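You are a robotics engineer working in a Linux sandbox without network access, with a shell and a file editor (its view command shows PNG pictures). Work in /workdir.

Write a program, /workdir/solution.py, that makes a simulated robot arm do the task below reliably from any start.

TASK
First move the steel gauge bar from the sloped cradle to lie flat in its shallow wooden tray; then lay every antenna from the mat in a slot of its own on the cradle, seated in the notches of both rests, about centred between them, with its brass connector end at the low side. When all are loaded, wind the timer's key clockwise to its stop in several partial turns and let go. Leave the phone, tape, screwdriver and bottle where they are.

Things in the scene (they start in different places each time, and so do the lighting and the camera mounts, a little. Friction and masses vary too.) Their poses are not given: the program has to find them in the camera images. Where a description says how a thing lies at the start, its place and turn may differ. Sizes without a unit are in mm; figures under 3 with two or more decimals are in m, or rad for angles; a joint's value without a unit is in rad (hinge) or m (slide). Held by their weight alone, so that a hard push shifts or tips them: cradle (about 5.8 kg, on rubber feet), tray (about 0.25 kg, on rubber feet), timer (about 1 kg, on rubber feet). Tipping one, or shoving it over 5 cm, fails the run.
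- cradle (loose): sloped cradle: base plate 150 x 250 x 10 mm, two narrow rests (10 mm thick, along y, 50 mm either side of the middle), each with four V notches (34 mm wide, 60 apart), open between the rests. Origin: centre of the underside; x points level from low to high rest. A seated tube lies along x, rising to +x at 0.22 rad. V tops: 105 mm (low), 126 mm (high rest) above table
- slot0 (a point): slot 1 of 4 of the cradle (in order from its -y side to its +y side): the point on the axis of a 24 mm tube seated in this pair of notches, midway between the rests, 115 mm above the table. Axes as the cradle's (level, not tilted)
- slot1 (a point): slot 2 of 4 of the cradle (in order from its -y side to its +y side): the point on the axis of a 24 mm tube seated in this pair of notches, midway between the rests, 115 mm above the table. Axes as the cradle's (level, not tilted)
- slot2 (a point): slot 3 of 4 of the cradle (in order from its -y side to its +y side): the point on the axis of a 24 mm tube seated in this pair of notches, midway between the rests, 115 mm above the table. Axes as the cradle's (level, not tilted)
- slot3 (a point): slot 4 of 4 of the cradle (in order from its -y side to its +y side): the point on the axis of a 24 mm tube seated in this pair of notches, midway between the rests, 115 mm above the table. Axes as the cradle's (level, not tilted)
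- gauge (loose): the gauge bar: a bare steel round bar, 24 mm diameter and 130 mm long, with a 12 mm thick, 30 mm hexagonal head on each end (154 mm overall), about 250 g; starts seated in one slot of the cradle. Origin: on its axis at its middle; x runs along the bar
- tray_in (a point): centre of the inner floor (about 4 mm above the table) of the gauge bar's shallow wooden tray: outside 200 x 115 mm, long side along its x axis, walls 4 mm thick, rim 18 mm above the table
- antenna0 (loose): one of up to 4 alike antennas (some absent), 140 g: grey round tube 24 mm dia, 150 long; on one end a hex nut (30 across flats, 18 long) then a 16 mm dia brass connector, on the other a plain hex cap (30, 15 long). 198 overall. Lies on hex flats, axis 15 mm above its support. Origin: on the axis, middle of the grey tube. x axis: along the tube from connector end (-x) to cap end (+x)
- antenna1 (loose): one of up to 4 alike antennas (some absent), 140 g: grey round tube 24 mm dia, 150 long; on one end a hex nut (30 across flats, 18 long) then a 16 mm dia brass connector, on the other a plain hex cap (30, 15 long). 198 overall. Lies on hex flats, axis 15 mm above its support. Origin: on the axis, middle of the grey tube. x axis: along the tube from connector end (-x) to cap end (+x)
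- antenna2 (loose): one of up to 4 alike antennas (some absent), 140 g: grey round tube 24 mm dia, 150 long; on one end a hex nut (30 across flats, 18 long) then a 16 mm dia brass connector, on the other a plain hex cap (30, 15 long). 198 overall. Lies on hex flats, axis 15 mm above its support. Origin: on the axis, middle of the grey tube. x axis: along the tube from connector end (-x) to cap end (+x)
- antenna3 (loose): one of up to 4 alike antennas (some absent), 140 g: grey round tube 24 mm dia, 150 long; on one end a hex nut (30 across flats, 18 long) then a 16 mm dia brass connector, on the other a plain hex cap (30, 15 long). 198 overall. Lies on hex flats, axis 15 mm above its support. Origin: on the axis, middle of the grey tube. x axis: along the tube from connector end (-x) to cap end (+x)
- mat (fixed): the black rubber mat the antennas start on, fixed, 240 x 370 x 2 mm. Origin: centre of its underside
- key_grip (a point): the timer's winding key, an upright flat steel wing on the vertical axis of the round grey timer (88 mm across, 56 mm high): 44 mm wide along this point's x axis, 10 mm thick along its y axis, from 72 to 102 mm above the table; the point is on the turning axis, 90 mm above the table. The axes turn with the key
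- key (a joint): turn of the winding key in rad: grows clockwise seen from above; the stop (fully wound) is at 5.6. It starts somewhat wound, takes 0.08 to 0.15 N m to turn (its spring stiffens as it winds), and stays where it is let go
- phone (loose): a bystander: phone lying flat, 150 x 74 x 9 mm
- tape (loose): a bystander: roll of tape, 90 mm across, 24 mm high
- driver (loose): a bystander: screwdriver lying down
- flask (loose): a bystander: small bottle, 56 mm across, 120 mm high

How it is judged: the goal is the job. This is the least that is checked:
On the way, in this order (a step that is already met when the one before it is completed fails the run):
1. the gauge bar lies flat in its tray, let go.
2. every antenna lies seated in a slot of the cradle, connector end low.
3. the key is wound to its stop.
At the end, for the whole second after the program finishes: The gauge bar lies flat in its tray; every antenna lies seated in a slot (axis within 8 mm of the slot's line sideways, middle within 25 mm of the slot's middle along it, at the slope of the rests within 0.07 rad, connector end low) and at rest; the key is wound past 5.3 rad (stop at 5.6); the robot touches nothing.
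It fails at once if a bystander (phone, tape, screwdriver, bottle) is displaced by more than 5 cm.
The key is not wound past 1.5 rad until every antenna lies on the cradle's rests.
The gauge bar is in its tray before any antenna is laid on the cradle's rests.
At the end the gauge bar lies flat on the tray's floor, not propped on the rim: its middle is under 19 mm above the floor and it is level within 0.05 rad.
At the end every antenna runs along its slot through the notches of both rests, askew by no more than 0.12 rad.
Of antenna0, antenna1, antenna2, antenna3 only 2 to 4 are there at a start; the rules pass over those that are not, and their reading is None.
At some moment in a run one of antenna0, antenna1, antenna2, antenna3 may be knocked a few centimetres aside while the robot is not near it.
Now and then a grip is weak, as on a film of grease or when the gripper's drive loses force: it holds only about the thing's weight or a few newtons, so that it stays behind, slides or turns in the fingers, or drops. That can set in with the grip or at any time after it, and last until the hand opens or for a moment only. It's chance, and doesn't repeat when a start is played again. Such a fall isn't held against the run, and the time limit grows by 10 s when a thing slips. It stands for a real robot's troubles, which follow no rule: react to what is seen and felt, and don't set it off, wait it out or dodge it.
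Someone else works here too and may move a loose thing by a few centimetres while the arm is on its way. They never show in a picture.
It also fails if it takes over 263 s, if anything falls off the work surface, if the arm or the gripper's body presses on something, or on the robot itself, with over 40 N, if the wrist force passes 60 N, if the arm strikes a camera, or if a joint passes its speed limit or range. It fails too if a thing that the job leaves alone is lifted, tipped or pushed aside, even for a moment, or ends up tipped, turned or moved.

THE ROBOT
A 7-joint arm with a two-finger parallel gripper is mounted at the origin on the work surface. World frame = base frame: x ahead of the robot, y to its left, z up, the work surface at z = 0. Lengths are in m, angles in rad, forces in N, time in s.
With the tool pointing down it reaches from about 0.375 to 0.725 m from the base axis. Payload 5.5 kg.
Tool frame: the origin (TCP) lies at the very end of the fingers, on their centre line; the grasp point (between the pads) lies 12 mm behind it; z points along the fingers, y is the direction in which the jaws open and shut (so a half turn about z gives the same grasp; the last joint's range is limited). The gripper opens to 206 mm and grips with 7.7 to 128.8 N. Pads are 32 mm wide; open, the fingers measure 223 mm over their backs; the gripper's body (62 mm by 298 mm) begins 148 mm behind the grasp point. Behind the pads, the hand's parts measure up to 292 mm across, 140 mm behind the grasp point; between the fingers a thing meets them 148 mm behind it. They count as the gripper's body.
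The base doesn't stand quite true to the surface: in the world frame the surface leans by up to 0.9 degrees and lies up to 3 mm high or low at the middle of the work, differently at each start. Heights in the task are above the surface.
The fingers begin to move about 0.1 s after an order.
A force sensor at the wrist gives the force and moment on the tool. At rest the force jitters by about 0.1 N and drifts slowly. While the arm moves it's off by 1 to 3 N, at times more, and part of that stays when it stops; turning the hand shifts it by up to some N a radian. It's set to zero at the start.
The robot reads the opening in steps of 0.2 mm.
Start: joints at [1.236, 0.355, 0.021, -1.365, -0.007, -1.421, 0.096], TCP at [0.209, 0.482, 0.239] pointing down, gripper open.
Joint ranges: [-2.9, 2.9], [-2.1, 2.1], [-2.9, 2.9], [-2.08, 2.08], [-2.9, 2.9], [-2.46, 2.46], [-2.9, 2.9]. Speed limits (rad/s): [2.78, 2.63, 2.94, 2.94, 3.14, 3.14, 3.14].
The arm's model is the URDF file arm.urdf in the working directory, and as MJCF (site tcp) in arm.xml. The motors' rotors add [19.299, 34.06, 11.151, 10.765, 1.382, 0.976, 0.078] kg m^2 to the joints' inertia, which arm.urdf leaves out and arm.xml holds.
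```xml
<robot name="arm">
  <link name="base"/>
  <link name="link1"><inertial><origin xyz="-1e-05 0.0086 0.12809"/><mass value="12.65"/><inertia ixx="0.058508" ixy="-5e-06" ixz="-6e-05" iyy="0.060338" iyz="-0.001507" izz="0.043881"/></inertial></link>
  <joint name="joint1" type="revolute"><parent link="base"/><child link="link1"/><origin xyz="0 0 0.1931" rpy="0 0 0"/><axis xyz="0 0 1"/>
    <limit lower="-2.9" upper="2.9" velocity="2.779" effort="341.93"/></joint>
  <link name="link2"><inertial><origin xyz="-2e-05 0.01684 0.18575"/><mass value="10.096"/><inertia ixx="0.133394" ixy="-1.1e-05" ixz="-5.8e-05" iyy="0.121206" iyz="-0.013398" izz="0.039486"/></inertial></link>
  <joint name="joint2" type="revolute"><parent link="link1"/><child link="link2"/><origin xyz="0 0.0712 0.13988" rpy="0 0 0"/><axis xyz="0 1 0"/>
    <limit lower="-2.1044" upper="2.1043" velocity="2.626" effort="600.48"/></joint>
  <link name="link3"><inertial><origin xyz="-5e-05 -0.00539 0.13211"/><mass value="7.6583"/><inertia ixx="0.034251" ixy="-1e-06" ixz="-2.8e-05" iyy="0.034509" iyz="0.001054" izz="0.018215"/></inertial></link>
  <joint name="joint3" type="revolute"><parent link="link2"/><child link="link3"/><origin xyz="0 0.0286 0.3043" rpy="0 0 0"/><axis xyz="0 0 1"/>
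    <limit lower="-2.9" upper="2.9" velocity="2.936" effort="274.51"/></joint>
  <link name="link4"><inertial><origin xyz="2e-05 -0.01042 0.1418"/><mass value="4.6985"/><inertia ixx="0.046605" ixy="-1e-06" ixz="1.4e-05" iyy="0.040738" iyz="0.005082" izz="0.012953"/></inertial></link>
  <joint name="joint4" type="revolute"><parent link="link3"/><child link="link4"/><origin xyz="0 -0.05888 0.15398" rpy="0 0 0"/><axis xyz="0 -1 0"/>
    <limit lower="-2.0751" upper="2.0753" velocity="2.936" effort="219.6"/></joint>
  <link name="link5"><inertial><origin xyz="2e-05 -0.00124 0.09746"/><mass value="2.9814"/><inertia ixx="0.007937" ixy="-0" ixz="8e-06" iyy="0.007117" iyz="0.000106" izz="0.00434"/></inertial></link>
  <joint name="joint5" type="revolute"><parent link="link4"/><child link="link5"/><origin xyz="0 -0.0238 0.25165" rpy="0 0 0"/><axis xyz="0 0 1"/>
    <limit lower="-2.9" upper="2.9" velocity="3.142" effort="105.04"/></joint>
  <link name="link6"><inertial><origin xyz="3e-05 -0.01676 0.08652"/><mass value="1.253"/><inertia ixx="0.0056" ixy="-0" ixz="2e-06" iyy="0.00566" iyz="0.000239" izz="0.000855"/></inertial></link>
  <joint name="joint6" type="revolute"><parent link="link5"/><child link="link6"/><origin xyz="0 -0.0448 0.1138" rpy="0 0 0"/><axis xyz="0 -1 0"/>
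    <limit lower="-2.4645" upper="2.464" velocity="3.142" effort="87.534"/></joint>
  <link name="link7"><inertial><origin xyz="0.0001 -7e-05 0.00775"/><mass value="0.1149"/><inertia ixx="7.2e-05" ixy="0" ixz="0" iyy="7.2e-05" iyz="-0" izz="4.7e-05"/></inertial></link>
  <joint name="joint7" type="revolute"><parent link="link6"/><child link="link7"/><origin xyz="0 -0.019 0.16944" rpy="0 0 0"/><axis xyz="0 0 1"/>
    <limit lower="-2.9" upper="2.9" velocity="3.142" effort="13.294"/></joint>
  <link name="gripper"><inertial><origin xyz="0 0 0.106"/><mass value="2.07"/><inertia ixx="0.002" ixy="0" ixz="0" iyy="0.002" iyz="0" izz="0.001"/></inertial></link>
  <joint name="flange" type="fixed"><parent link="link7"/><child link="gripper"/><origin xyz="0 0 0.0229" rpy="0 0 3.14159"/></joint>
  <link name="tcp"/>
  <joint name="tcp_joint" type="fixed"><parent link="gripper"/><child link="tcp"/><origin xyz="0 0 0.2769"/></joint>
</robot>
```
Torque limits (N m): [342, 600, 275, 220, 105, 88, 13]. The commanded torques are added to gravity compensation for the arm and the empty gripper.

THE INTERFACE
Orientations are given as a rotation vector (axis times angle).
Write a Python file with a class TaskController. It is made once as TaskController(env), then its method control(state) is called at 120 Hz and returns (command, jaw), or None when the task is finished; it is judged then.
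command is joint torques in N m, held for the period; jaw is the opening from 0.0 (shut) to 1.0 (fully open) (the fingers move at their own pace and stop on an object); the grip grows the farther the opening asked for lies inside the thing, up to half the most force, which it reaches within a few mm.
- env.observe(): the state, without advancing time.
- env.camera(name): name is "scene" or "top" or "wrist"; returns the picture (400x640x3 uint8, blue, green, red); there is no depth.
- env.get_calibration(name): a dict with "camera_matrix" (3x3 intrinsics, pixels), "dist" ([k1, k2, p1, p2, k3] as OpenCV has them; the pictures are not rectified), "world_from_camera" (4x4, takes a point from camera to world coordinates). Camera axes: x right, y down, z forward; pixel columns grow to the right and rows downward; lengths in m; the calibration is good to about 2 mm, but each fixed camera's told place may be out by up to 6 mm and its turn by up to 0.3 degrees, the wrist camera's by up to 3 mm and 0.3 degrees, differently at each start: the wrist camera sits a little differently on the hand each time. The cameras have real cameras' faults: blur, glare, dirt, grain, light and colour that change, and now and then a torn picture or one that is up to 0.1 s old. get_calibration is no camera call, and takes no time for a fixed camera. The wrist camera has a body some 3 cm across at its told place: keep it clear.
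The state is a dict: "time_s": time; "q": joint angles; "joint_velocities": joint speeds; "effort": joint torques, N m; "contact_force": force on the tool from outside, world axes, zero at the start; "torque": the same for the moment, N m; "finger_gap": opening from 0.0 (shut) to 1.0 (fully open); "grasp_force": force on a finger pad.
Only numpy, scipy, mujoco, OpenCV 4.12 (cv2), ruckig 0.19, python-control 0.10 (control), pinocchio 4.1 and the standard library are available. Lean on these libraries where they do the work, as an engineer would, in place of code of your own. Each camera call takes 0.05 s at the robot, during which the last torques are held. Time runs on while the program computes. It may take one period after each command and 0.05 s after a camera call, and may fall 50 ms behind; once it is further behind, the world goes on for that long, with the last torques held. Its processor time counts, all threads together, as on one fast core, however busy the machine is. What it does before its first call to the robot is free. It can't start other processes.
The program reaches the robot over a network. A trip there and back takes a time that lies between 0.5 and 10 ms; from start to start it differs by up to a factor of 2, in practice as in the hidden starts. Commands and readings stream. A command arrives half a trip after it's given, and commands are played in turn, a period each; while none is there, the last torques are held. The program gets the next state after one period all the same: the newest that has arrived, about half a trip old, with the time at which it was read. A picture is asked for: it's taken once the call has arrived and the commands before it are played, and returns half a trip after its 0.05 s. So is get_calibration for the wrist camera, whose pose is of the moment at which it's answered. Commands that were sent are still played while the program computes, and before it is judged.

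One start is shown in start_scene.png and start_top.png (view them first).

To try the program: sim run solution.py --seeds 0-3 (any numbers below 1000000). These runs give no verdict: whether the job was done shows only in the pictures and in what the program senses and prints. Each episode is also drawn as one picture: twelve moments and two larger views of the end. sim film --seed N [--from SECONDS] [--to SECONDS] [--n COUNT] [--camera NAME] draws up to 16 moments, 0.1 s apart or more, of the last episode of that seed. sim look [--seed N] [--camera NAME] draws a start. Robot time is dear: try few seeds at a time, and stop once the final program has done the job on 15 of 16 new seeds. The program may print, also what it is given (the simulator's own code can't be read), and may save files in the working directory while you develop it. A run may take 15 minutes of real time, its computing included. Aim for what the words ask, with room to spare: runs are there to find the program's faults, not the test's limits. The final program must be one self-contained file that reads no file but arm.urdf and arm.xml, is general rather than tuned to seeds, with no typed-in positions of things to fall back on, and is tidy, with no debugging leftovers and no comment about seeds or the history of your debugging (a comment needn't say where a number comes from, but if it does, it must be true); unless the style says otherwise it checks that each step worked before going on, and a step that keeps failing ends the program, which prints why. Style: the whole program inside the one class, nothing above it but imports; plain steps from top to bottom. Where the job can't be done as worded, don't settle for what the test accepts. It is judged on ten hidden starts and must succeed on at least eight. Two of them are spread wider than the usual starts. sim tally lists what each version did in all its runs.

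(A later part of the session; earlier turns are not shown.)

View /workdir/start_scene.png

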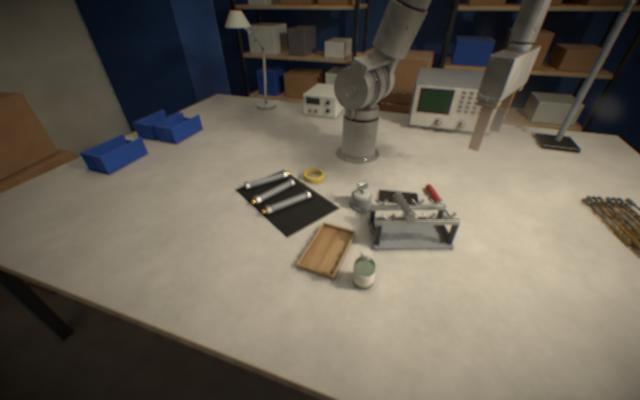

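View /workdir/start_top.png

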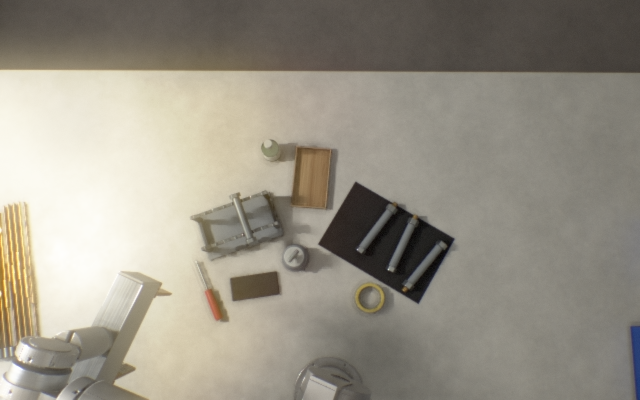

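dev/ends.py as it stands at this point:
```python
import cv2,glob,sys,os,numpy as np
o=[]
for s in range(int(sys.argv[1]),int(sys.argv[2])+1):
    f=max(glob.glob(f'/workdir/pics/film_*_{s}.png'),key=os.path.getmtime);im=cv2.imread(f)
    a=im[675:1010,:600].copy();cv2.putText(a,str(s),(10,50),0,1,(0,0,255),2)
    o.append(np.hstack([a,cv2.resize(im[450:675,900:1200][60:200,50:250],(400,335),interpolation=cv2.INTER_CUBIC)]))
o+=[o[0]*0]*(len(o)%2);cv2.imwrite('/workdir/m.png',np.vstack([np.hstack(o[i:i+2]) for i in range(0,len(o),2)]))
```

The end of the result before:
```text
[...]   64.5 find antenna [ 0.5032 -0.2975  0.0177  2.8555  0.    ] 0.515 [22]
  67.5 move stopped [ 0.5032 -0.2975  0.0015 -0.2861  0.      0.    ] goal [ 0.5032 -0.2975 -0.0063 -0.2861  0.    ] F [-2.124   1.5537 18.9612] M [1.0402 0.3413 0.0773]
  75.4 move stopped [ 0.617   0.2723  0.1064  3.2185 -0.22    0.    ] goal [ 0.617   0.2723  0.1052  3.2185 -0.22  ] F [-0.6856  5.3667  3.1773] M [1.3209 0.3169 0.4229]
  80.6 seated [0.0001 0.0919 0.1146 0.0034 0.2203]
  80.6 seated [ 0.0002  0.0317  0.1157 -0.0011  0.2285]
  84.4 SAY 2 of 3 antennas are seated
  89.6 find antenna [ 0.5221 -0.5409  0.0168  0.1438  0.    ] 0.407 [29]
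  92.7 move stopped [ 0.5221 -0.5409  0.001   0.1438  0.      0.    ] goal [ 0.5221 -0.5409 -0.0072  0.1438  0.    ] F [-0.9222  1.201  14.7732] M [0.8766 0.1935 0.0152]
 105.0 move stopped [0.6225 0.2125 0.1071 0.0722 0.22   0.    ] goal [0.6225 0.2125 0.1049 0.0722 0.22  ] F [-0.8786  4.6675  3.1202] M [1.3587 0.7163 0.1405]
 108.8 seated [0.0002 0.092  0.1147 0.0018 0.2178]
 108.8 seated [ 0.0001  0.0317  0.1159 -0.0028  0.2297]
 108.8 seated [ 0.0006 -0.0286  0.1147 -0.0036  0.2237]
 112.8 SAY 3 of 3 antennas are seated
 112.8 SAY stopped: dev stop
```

```bash
cd /workdir; awk 'length>100' solution.py; cp solution.py dev/sol_v_g.py; md5sum solution.py; sim run solution.py --seeds 300-307 | grep -v drawn; python dev/ends.py 300 307
```

View /workdir/m.png

```text
8a51dcf41f6b2816687b9d3e7cb87147  solution.py
seed 300: ran (174.2 s, 15.37 s of it while the program computed)
  peaks (forces smoothed over 0.04 s; joint_speed as a share of its limit): {'wrist_N': 31.84, 'joint_speed': 0.64}; upsets: ['tray was moved 15 mm at 21.5 s']
  printed:
       1.1 s  there are 4 antennas on the mat
      31.1 s  the gauge bar lies in its tray
      35.7 s  0 of 4 antennas are seated
      58.7 s  1 of 4 antennas are seated
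      81.5 s  2 of 4 antennas are seated
     102.6 s  3 of 4 antennas are seated
     124.3 s  4 of 4 antennas are seated
     138.3 s  the key has turned 1.90 rad
     148.9 s  the key has turned 3.80 rad
     159.1 s  the key has turned 5.47 rad, to its stop
     164.5 s  the key has turned 5.50 rad, to its stop
     167.7 s  the gauge bar lies in its tray
     172.2 s  done
seed 301: ran (133.11 s, 12.54 s of it while the program computed)
  peaks (forces smoothed over 0.04 s; joint_speed as a share of its limit): {'wrist_N': 28.84, 'joint_speed': 0.64}; upsets: ['tray was moved 23 mm at 12.3 s']
  printed:
       1.1 s  there are 2 antennas on the mat
      32.8 s  the gauge bar lies in its tray
      37.5 s  0 of 2 antennas are seated
      58.8 s  1 of 2 antennas are seated
      81.8 s  2 of 2 antennas are seated
      96.3 s  the key has turned 1.90 rad
     107.1 s  the key has turned 3.80 rad
     115.5 s  the key has turned 5.62 rad, to its stop
     123.2 s  the key has turned 5.70 rad, to its stop
     126.6 s  the gauge bar lies in its tray
     131.2 s  done
seed 302: ran (178.39 s, 17.73 s of it while the program computed)
  peaks (forces smoothed over 0.04 s; joint_speed as a share of its limit): {'wrist_N': 37.63, 'joint_speed': 0.64}; upsets: ['tray was moved 35 mm at 5.8 s']
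  printed:
       1.1 s  there are 3 antennas on the mat
      19.6 s  the gauge bar slipped out of the hand
      43.7 s  the gauge bar lies in its tray
      48.5 s  0 of 3 antennas are seated
      56.1 s  the antenna slipped out of the hand
      60.1 s  0 of 3 antennas are seated
      84.6 s  1 of 3 antennas are seated
     105.7 s  2 of 3 antennas are seated
     128.6 s  3 of 3 antennas are seated
     142.5 s  the key has turned 1.90 rad
     153.0 s  the key has turned 3.80 rad
     161.7 s  the key has turned 5.59 rad, to its stop
     169.1 s  the key has turned 5.61 rad, to its stop
     172.4 s  the gauge bar lies in its tray
     176.5 s  done
seed 303: ran (143.84 s, 12.17 s of it while the program computed)
  peaks (forces smoothed over 0.04 s; joint_speed as a share of its limit): {'wrist_N': 32.95, 'joint_speed': 0.64}; upsets: ['antenna1 knocked at 54.3 s']
  printed:
       1.1 s  there are 2 antennas on the mat
      30.5 s  the gauge bar lies in its tray
      35.1 s  0 of 2 antennas are seated
      58.2 s  1 of 2 antennas are seated
      75.8 s  1 of 2 antennas are seated
      94.2 s  2 of 2 antennas are seated
     108.1 s  the key has turned 1.90 rad
     118.6 s  the key has turned 3.80 rad
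     128.3 s  the key has turned 5.27 rad, to its stop
     133.9 s  the key has turned 5.33 rad, to its stop
     137.5 s  the gauge bar lies in its tray
     142.0 s  done
seed 304: ran (135.12 s, 11.94 s of it while the program computed)
  peaks (forces smoothed over 0.04 s; joint_speed as a share of its limit): {'wrist_N': 40.58, 'joint_speed': 0.64}
  printed:
       1.1 s  there are 2 antennas on the mat
      30.8 s  the gauge bar lies in its tray
      35.7 s  0 of 2 antennas are seated
      59.1 s  1 of 2 antennas are seated
      72.5 s  the antenna touched down too early
      84.3 s  2 of 2 antennas are seated
      98.4 s  the key has turned 1.90 rad
     109.0 s  the key has turned 3.80 rad
     119.2 s  the key has turned 5.45 rad, to its stop
     125.1 s  the key has turned 5.53 rad, to its stop
     128.3 s  the gauge bar lies in its tray
     133.3 s  done
seed 305: ran (208.87 s, 18.43 s of it while the program computed)
  peaks (forces smoothed over 0.04 s; joint_speed as a share of its limit): {'wrist_N': 32.88, 'joint_speed': 0.64}; upsets: ['antenna1 knocked at 17.0 s', 'tray was moved 32 mm at 17.0 s']
  printed:
       1.1 s  there are 4 antennas on the mat
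      33.3 s  the gauge bar lies in its tray
      37.9 s  0 of 4 antennas are seated
      62.0 s  1 of 4 antennas are seated
      82.8 s  2 of 4 antennas are seated
      86.2 s  there is no room for a finger beside the antenna
      92.7 s  2 of 4 antennas are seated
      96.2 s  there is no room for a finger beside the antenna
     102.8 s  2 of 4 antennas are seated
     106.3 s  there is no room for a finger beside the antenna
     113.9 s  2 of 4 antennas are seated
     135.4 s  3 of 4 antennas are seated
     158.6 s  4 of 4 antennas are seated
     172.6 s  the key has turned 1.90 rad
     183.5 s  the key has turned 3.80 rad
     193.2 s  the key has turned 5.25 rad, to its stop
     199.0 s  the key has turned 5.35 rad, to its stop
     202.4 s  the gauge bar lies in its tray
     206.9 s  done
seed 306: ran (152.56 s, 14.08 s of it while the program computed)
  peaks (forces smoothed over 0.04 s; joint_speed as a share of its limit): {'wrist_N': 35.5, 'joint_speed': 0.64}; upsets: ['tray was moved 31 mm at 5.5 s']
  printed:
       1.1 s  there are 3 antennas on the mat
      33.5 s  the gauge bar lies in its tray
      38.4 s  0 of 3 antennas are seated
      59.0 s  1 of 3 antennas are seated
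      81.8 s  2 of 3 antennas are seated
     103.2 s  3 of 3 antennas are seated
     117.2 s  the key has turned 1.90 rad
     127.2 s  the key has turned 3.80 rad
     137.1 s  the key has turned 5.34 rad, to its stop
     142.8 s  the key has turned 5.42 rad, to its stop
     146.0 s  the gauge bar lies in its tray
     150.6 s  done
seed 307: ran (142.71 s, 14.19 s of it while the program computed)
  peaks (forces smoothed over 0.04 s; joint_speed as a share of its limit): {'wrist_N': 42.64, 'joint_speed': 0.64}
  printed:
       1.1 s  there are 2 antennas on the mat
      31.0 s  the gauge bar lies in its tray
      35.5 s  0 of 2 antennas are seated
      57.1 s  1 of 2 antennas are seated
      64.5 s  the antenna slipped out of the hand
      68.5 s  1 of 2 antennas are seated
      91.7 s  2 of 2 antennas are seated
     106.0 s  the key has turned 1.90 rad
     117.2 s  the key has turned 3.80 rad
     125.5 s  the key has turned 5.37 rad, to its stop
     132.3 s  the key has turned 5.39 rad, to its stop
     135.7 s  the gauge bar lies in its tray
     140.8 s  done
8 run
```

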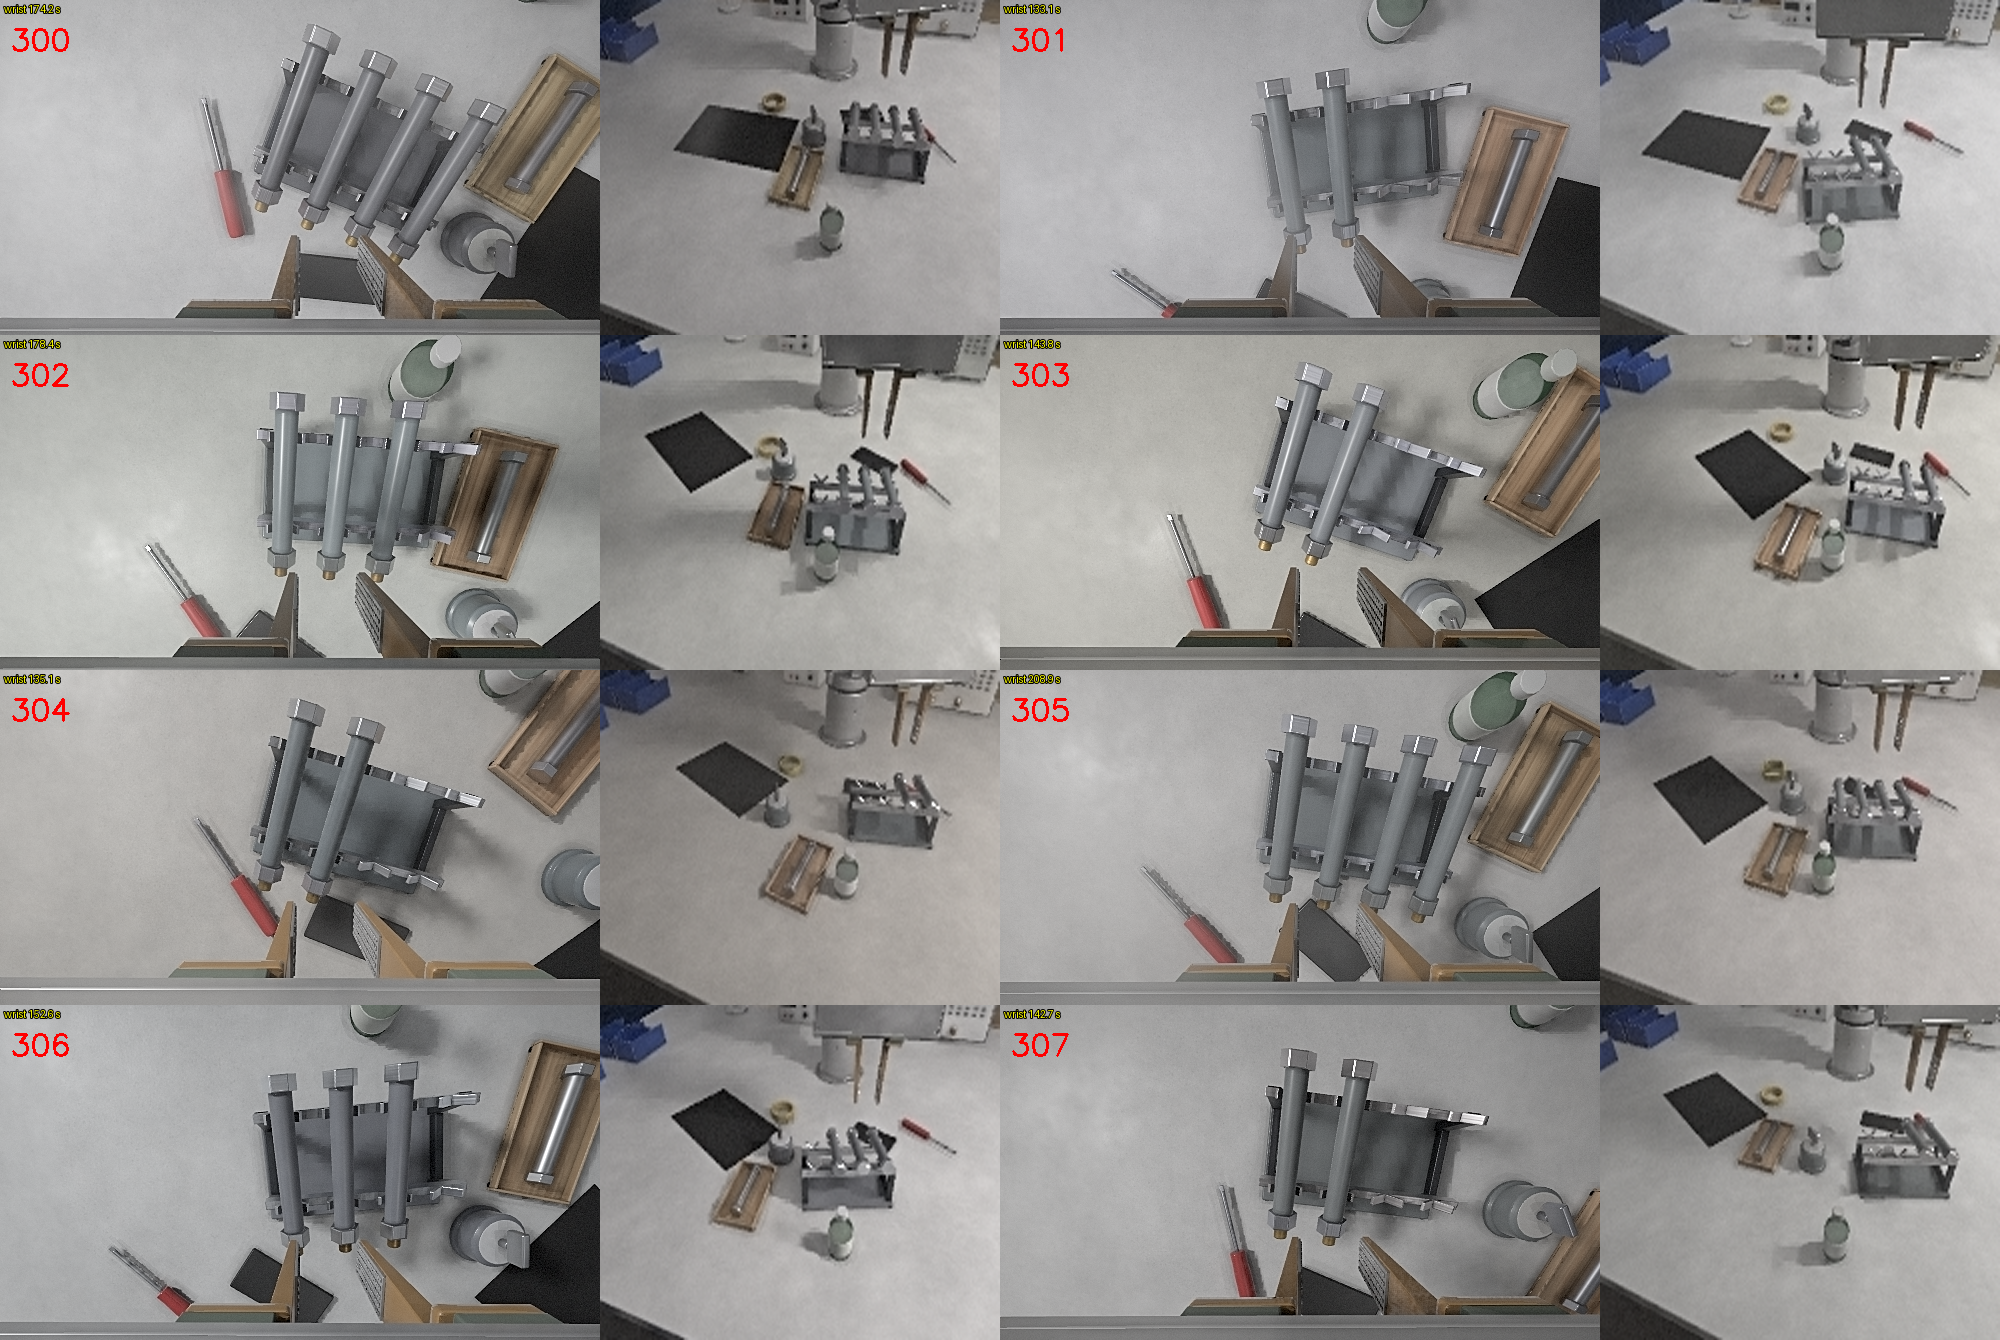

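```bash
cd /workdir; sim run solution.py --seeds 308-315 | grep -v drawn; python dev/ends.py 308 315
```

View /workdir/m.png

```text
seed 308: ran (154.08 s, 15.13 s of it while the program computed)
  peaks (forces smoothed over 0.04 s; joint_speed as a share of its limit): {'wrist_N': 32.64, 'joint_speed': 0.64}; upsets: ['tray was moved 21 mm at 17.2 s', 'antenna0 knocked at 56.6 s']
  printed:
       1.1 s  there are 2 antennas on the mat
      33.6 s  the gauge bar lies in its tray
      38.3 s  0 of 2 antennas are seated
      60.0 s  0 of 2 antennas are seated
      81.0 s  1 of 2 antennas are seated
     104.1 s  2 of 2 antennas are seated
     119.2 s  the key has turned 1.90 rad
     128.0 s  the key has turned 3.80 rad
     138.4 s  the key has turned 5.59 rad, to its stop
     144.0 s  the key has turned 5.60 rad, to its stop
     147.4 s  the gauge bar lies in its tray
     152.2 s  done
seed 309: ran (130.93 s, 12.68 s of it while the program computed)
  peaks (forces smoothed over 0.04 s; joint_speed as a share of its limit): {'wrist_N': 34.2, 'joint_speed': 0.64}; upsets: ['antenna0 knocked at 36.1 s']
  printed:
       1.1 s  there are 2 antennas on the mat
      30.9 s  the gauge bar lies in its tray
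      35.5 s  0 of 2 antennas are seated
      58.1 s  1 of 2 antennas are seated
      70.7 s  the antenna touched down too early
      80.7 s  2 of 2 antennas are seated
      94.9 s  the key has turned 1.90 rad
     105.5 s  the key has turned 3.80 rad
     115.5 s  the key has turned 5.52 rad, to its stop
     121.2 s  the key has turned 5.59 rad, to its stop
     124.5 s  the gauge bar lies in its tray
     129.1 s  done
seed 310: ran (174.25 s, 16.06 s of it while the program computed)
  peaks (forces smoothed over 0.04 s; joint_speed as a share of its limit): {'wrist_N': 30.19, 'joint_speed': 0.64}
  printed:
       1.1 s  there are 4 antennas on the mat
      30.2 s  the gauge bar lies in its tray
      34.9 s  0 of 4 antennas are seated
      59.1 s  1 of 4 antennas are seated
      81.7 s  2 of 4 antennas are seated
     103.0 s  3 of 4 antennas are seated
     124.1 s  4 of 4 antennas are seated
     137.9 s  the key has turned 1.90 rad
     148.4 s  the key has turned 3.80 rad
     158.7 s  the key has turned 5.53 rad, to its stop
     164.3 s  the key has turned 5.57 rad, to its stop
     167.7 s  the gauge bar lies in its tray
     172.3 s  done
seed 311: ran (176.09 s, 15.97 s of it while the program computed)
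  peaks (forces smoothed over 0.04 s; joint_speed as a share of its limit): {'wrist_N': 31.5, 'joint_speed': 0.64}; upsets: ['antenna1 knocked at 32.8 s']
  printed:
       1.1 s  there are 4 antennas on the mat
      29.8 s  the gauge bar lies in its tray
      34.6 s  0 of 4 antennas are seated
      48.0 s  the antenna touched down too early
      58.5 s  1 of 4 antennas are seated
      81.3 s  2 of 4 antennas are seated
     104.5 s  3 of 4 antennas are seated
     125.8 s  4 of 4 antennas are seated
     140.4 s  the key has turned 1.90 rad
     151.0 s  the key has turned 3.80 rad
     160.6 s  the key has turned 5.17 rad, to its stop
     166.1 s  the key has turned 5.19 rad, to its stop
     169.6 s  the gauge bar lies in its tray
     174.1 s  done
seed 312: ran (155.26 s, 14.73 s of it while the program computed)
  peaks (forces smoothed over 0.04 s; joint_speed as a share of its limit): {'wrist_N': 28.99, 'joint_speed': 0.64}; upsets: ['antenna0 knocked at 19.4 s', 'tray was moved 31 mm at 21.6 s']
  printed:
       1.1 s  there are 3 antennas on the mat
      32.3 s  the gauge bar lies in its tray
      36.8 s  0 of 3 antennas are seated
      60.5 s  1 of 3 antennas are seated
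      83.8 s  2 of 3 antennas are seated
     104.7 s  3 of 3 antennas are seated
     118.6 s  the key has turned 1.90 rad
     129.1 s  the key has turned 3.80 rad
     137.8 s  the key has turned 5.62 rad, to its stop
     145.2 s  the key has turned 5.67 rad, to its stop
     148.6 s  the gauge bar lies in its tray
     153.3 s  done
seed 313: ran (155.73 s, 14.07 s of it while the program computed)
  peaks (forces smoothed over 0.04 s; joint_speed as a share of its limit): {'wrist_N': 28.84, 'joint_speed': 0.64}; upsets: ['tray was moved 16 mm at 5.8 s', 'antenna3 knocked at 56.8 s']
  printed:
       1.1 s  there are 3 antennas on the mat
      32.5 s  the gauge bar lies in its tray
      37.0 s  0 of 3 antennas are seated
      60.7 s  1 of 3 antennas are seated
      83.8 s  2 of 3 antennas are seated
     105.3 s  3 of 3 antennas are seated
     119.4 s  the key has turned 1.90 rad
     129.9 s  the key has turned 3.80 rad
     140.1 s  the key has turned 5.51 rad, to its stop
     145.7 s  the key has turned 5.53 rad, to its stop
     149.2 s  the gauge bar lies in its tray
     153.8 s  done
seed 314: ran (204.5 s, 19.38 s of it while the program computed)
  peaks (forces smoothed over 0.04 s; joint_speed as a share of its limit): {'wrist_N': 31.33, 'joint_speed': 0.64}; upsets: ['tray was moved 18 mm at 21.1 s', 'antenna2 knocked at 34.0 s']
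  printed:
       1.1 s  there are 4 antennas on the mat
      32.4 s  the gauge bar lies in its tray
      37.2 s  0 of 4 antennas are seated
      61.0 s  1 of 4 antennas are seated
      83.5 s  2 of 4 antennas are seated
      87.0 s  there is no room for a finger beside the antenna
      95.2 s  2 of 4 antennas are seated
     102.9 s  the antenna slipped out of the hand
     107.0 s  2 of 4 antennas are seated
     129.6 s  3 of 4 antennas are seated
     154.2 s  4 of 4 antennas are seated
     169.4 s  the key has turned 1.90 rad
     178.4 s  the key has turned 3.80 rad
     188.4 s  the key has turned 5.30 rad, to its stop
     194.3 s  the key has turned 5.38 rad, to its stop
     197.6 s  the gauge bar lies in its tray
     202.5 s  done
seed 315: ran (187.59 s, 17.91 s of it while the program computed)
  peaks (forces smoothed over 0.04 s; joint_speed as a share of its limit): {'wrist_N': 29.93, 'joint_speed': 0.64}; upsets: ['antenna2 knocked at 54.4 s']
  printed:
       1.1 s  there are 4 antennas on the mat
      30.0 s  the gauge bar lies in its tray
      34.6 s  0 of 4 antennas are seated
      56.8 s  1 of 4 antennas are seated
      79.5 s  2 of 4 antennas are seated
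      87.0 s  the antenna slipped out of the hand
      91.0 s  2 of 4 antennas are seated
     113.5 s  3 of 4 antennas are seated
     138.0 s  4 of 4 antennas are seated
     152.0 s  the key has turned 1.90 rad
     163.0 s  the key has turned 3.80 rad
     172.2 s  the key has turned 5.07 rad, to its stop
     177.7 s  the key has turned 5.15 rad, to its stop
     181.1 s  the gauge bar lies in its tray
     185.6 s  done
8 run
```

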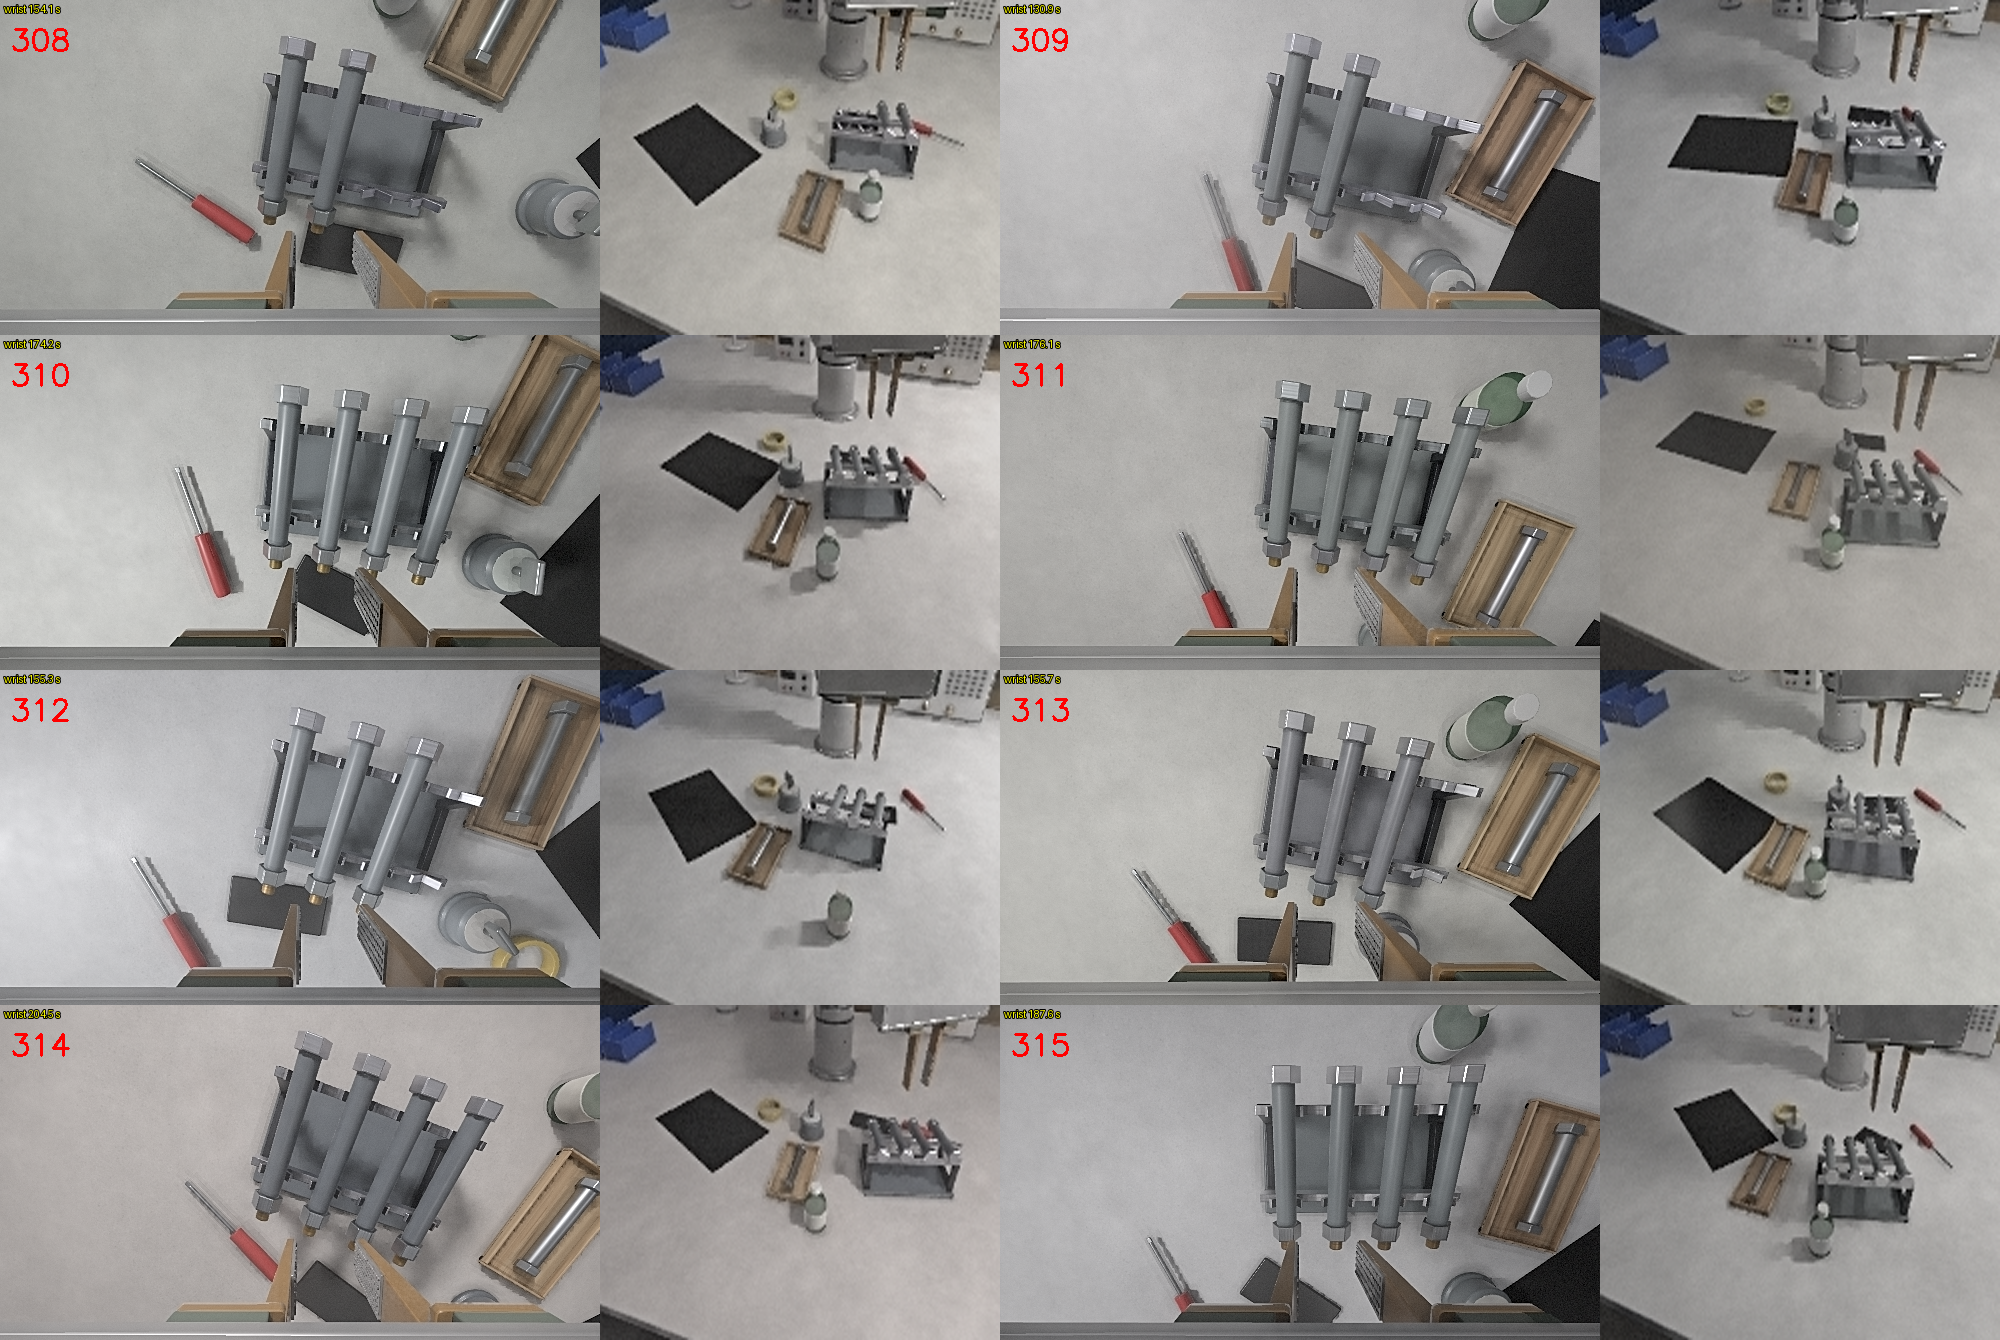

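```bash
cd /workdir; python - <<'E'
import cv2,glob,os,numpy as np
o=[]
for s in range(300,316):
    im=cv2.imread(max(glob.glob(f'pics/film_*_{s}.png'),key=os.path.getmtime))
    a,b=[cv2.cvtColor(x[70:190,50:250],cv2.COLOR_BGR2GRAY).astype('f4') for x in(im[:225,:300],im[450:675,900:])]
    b*=np.median(a)/np.median(b);x=cv2.resize(np.dstack([a,a,b]).clip(0,255).astype('u1'),None,fx=2.4,fy=2.4,interpolation=cv2.INTER_CUBIC);cv2.putText(x,str(s),(5,280),0,.8,(0,0,0),2);o.append(x)
cv2.imwrite('m.png',np.vstack([np.hstack(o[i:i+4]) for i in range(0,16,4)]))
E
sim film --seed 308 --from 52 --to 72 --n 8 --camera wrist; sim film --seed 303 --from 52 --to 86 --n 12 --camera wrist; sim tally | tail -30; md5sum solution.py; head -12 solution.py; grep -niE "seed|debug|open\(|pickle" solution.py; grep -c "" solution.py
```

View /workdir/m.png

```text
picture: /workdir/pics/part_3_308.png
picture: /workdir/pics/part_4_303.png
versions 1-14: 52 runs
version 15, dev_run.py: 1 runs, on seeds 5; peak wrist force 40 N, highest fall 127 mm, largest shift of a thing to be left alone 0 mm
version 16, dev_run.py: 8 runs, on seeds 8-15; peak wrist force 40 N, highest fall 6 mm, largest shift of a thing to be left alone 0 mm
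version 17, dev_run.py: 3 runs, on seeds 40-42; peak wrist force 60 N, highest fall 53 mm, largest shift of a thing to be left alone 0 mm
version 18, dev_run.py: 1 runs, on seeds 40; peak wrist force 20 N, highest fall 0 mm, largest shift of a thing to be left alone 0 mm
version 19, dev_run.py: 2 runs, on seeds 7,40; peak wrist force 9 N, highest fall 22 mm, largest shift of a thing to be left alone 0 mm
version 20, solution.py: 8 runs, on seeds 100-107; peak wrist force 39 N, highest fall 9 mm, largest shift of a thing to be left alone 0 mm
version 21, dev_run.py: 2 runs, on seeds 100,103; peak wrist force 8 N, highest fall 0 mm, largest shift of a thing to be left alone 0 mm
version 22, dev_run.py: 2 runs, on seeds 102-103; peak wrist force 40 N, highest fall 0 mm, largest shift of a thing to be left alone 0 mm
version 23, solution.py: 8 runs, on seeds 200-207; peak wrist force 34 N, highest fall 0 mm, largest shift of a thing to be left alone 0 mm
version 24, dev_run.py: 2 runs, on seeds 201,205; peak wrist force 9 N, highest fall 0 mm, largest shift of a thing to be left alone 0 mm
version 25, dev_run.py: 2 runs, on seeds 201,205; peak wrist force 13 N, highest fall 0 mm, largest shift of a thing to be left alone 0 mm
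version 26, solution.py as it stands: 16 runs, on seeds 300-315; peak wrist force 43 N, highest fall 9 mm, largest shift of a thing to be left alone 0 mm
8a51dcf41f6b2816687b9d3e7cb87147  solution.py
from itertools import product
from types import SimpleNamespace

import cv2
import mujoco
import numpy as np
import ruckig
from scipy.interpolate import CubicSpline
from scipy.optimize import minimize
from scipy.spatial import ConvexHull


1104
```

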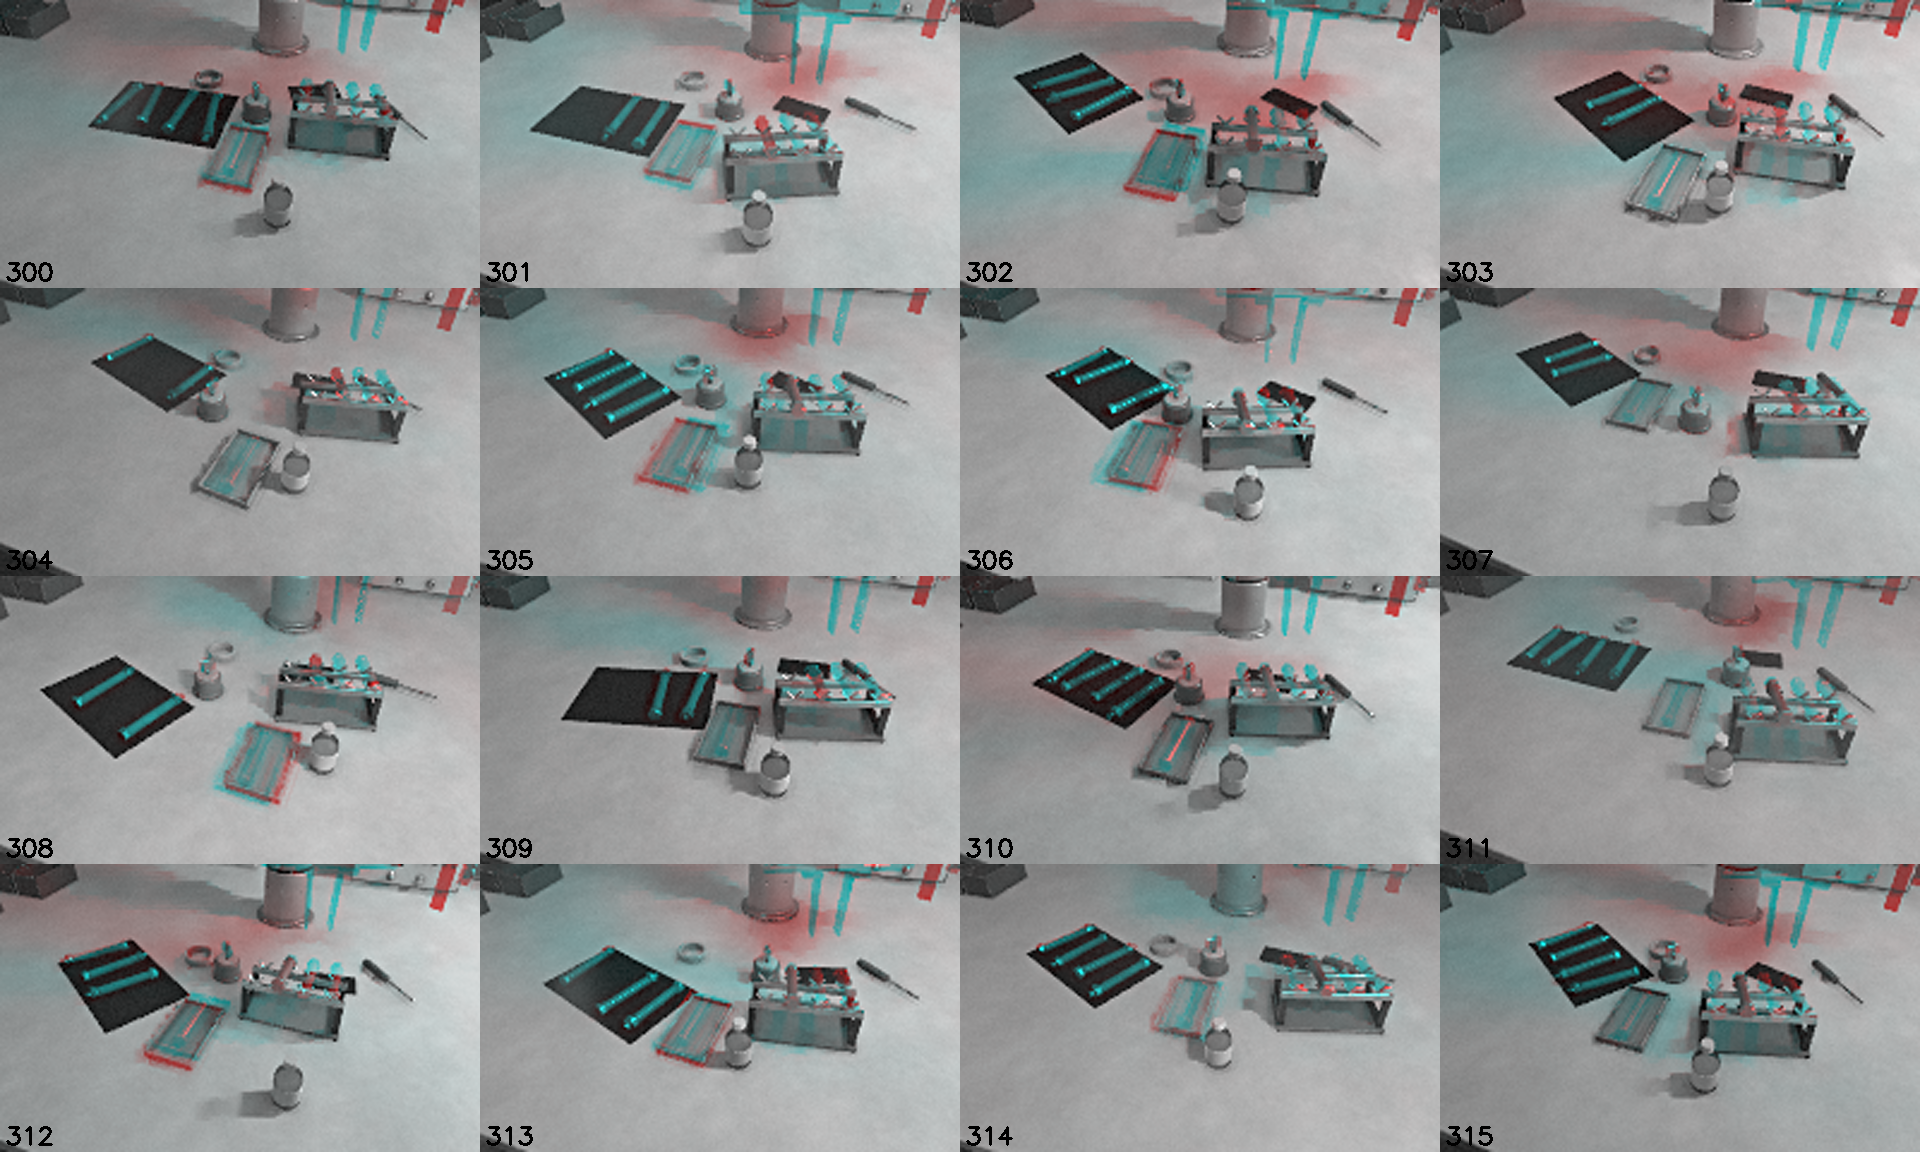

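View /workdir/pics/part_3_308.png

View /workdir/pics/part_4_303.png

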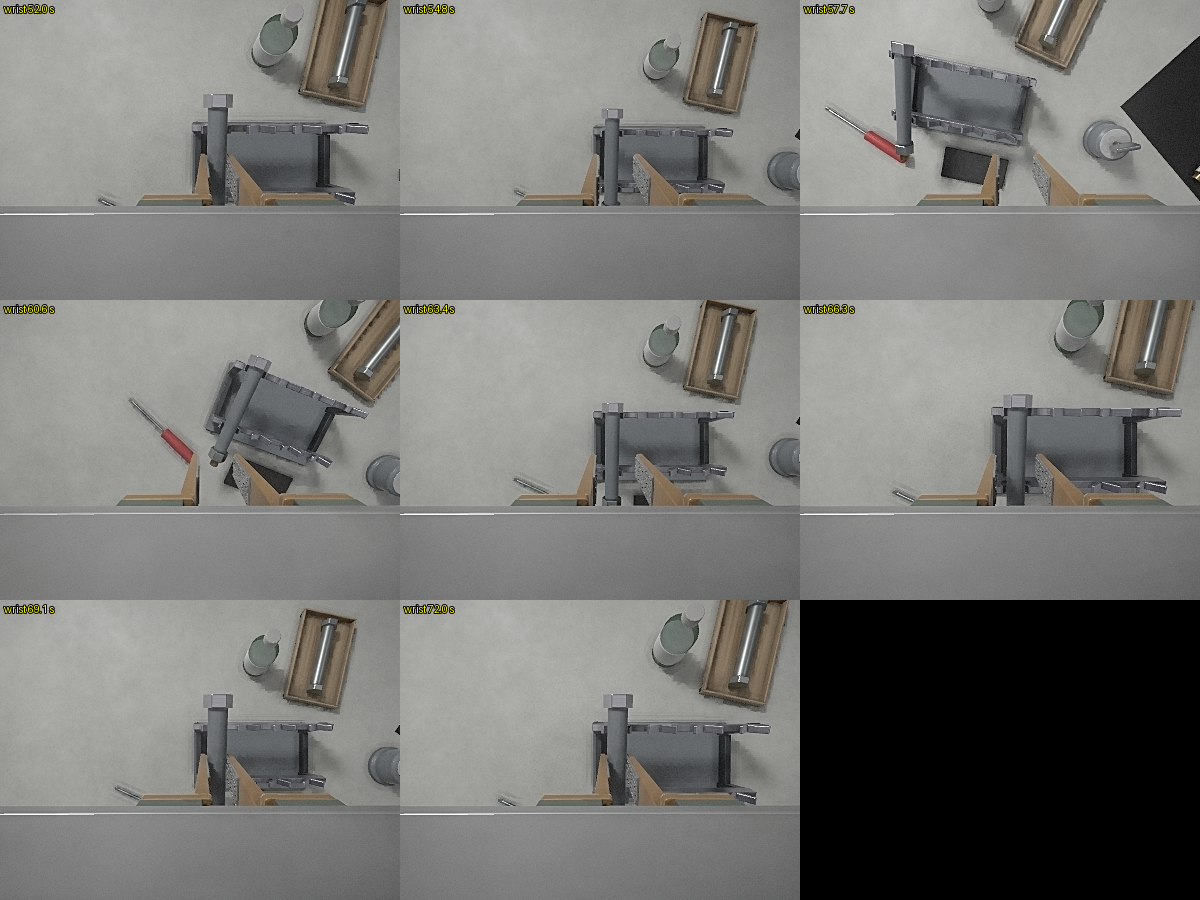

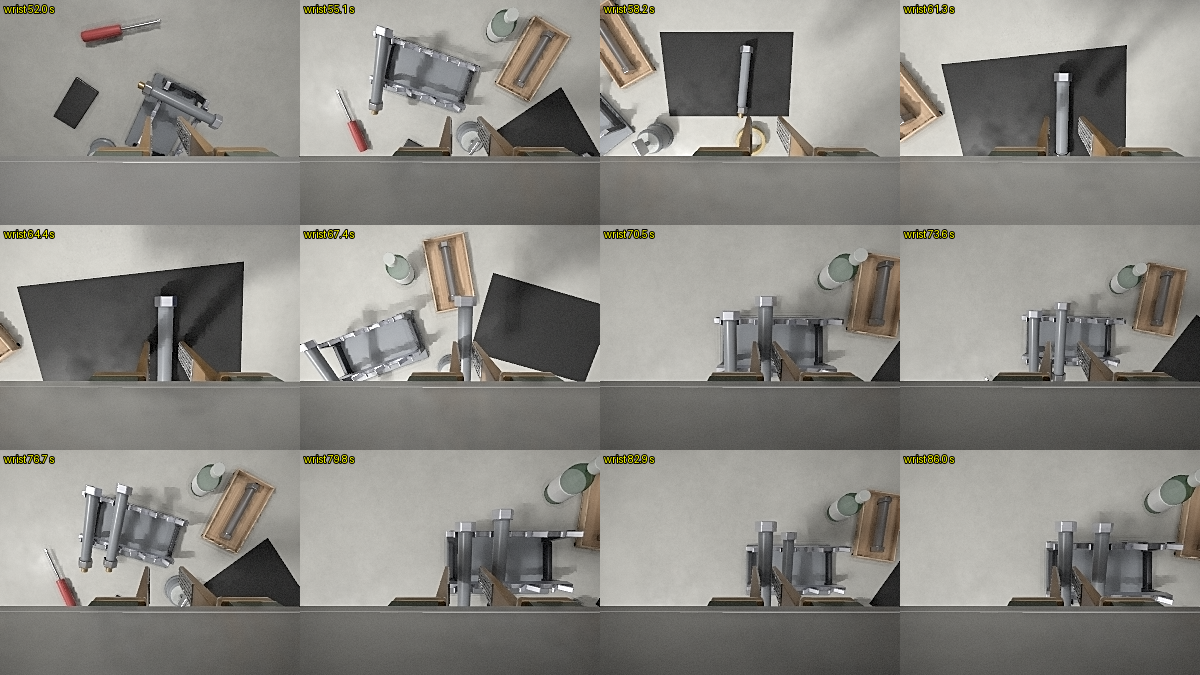

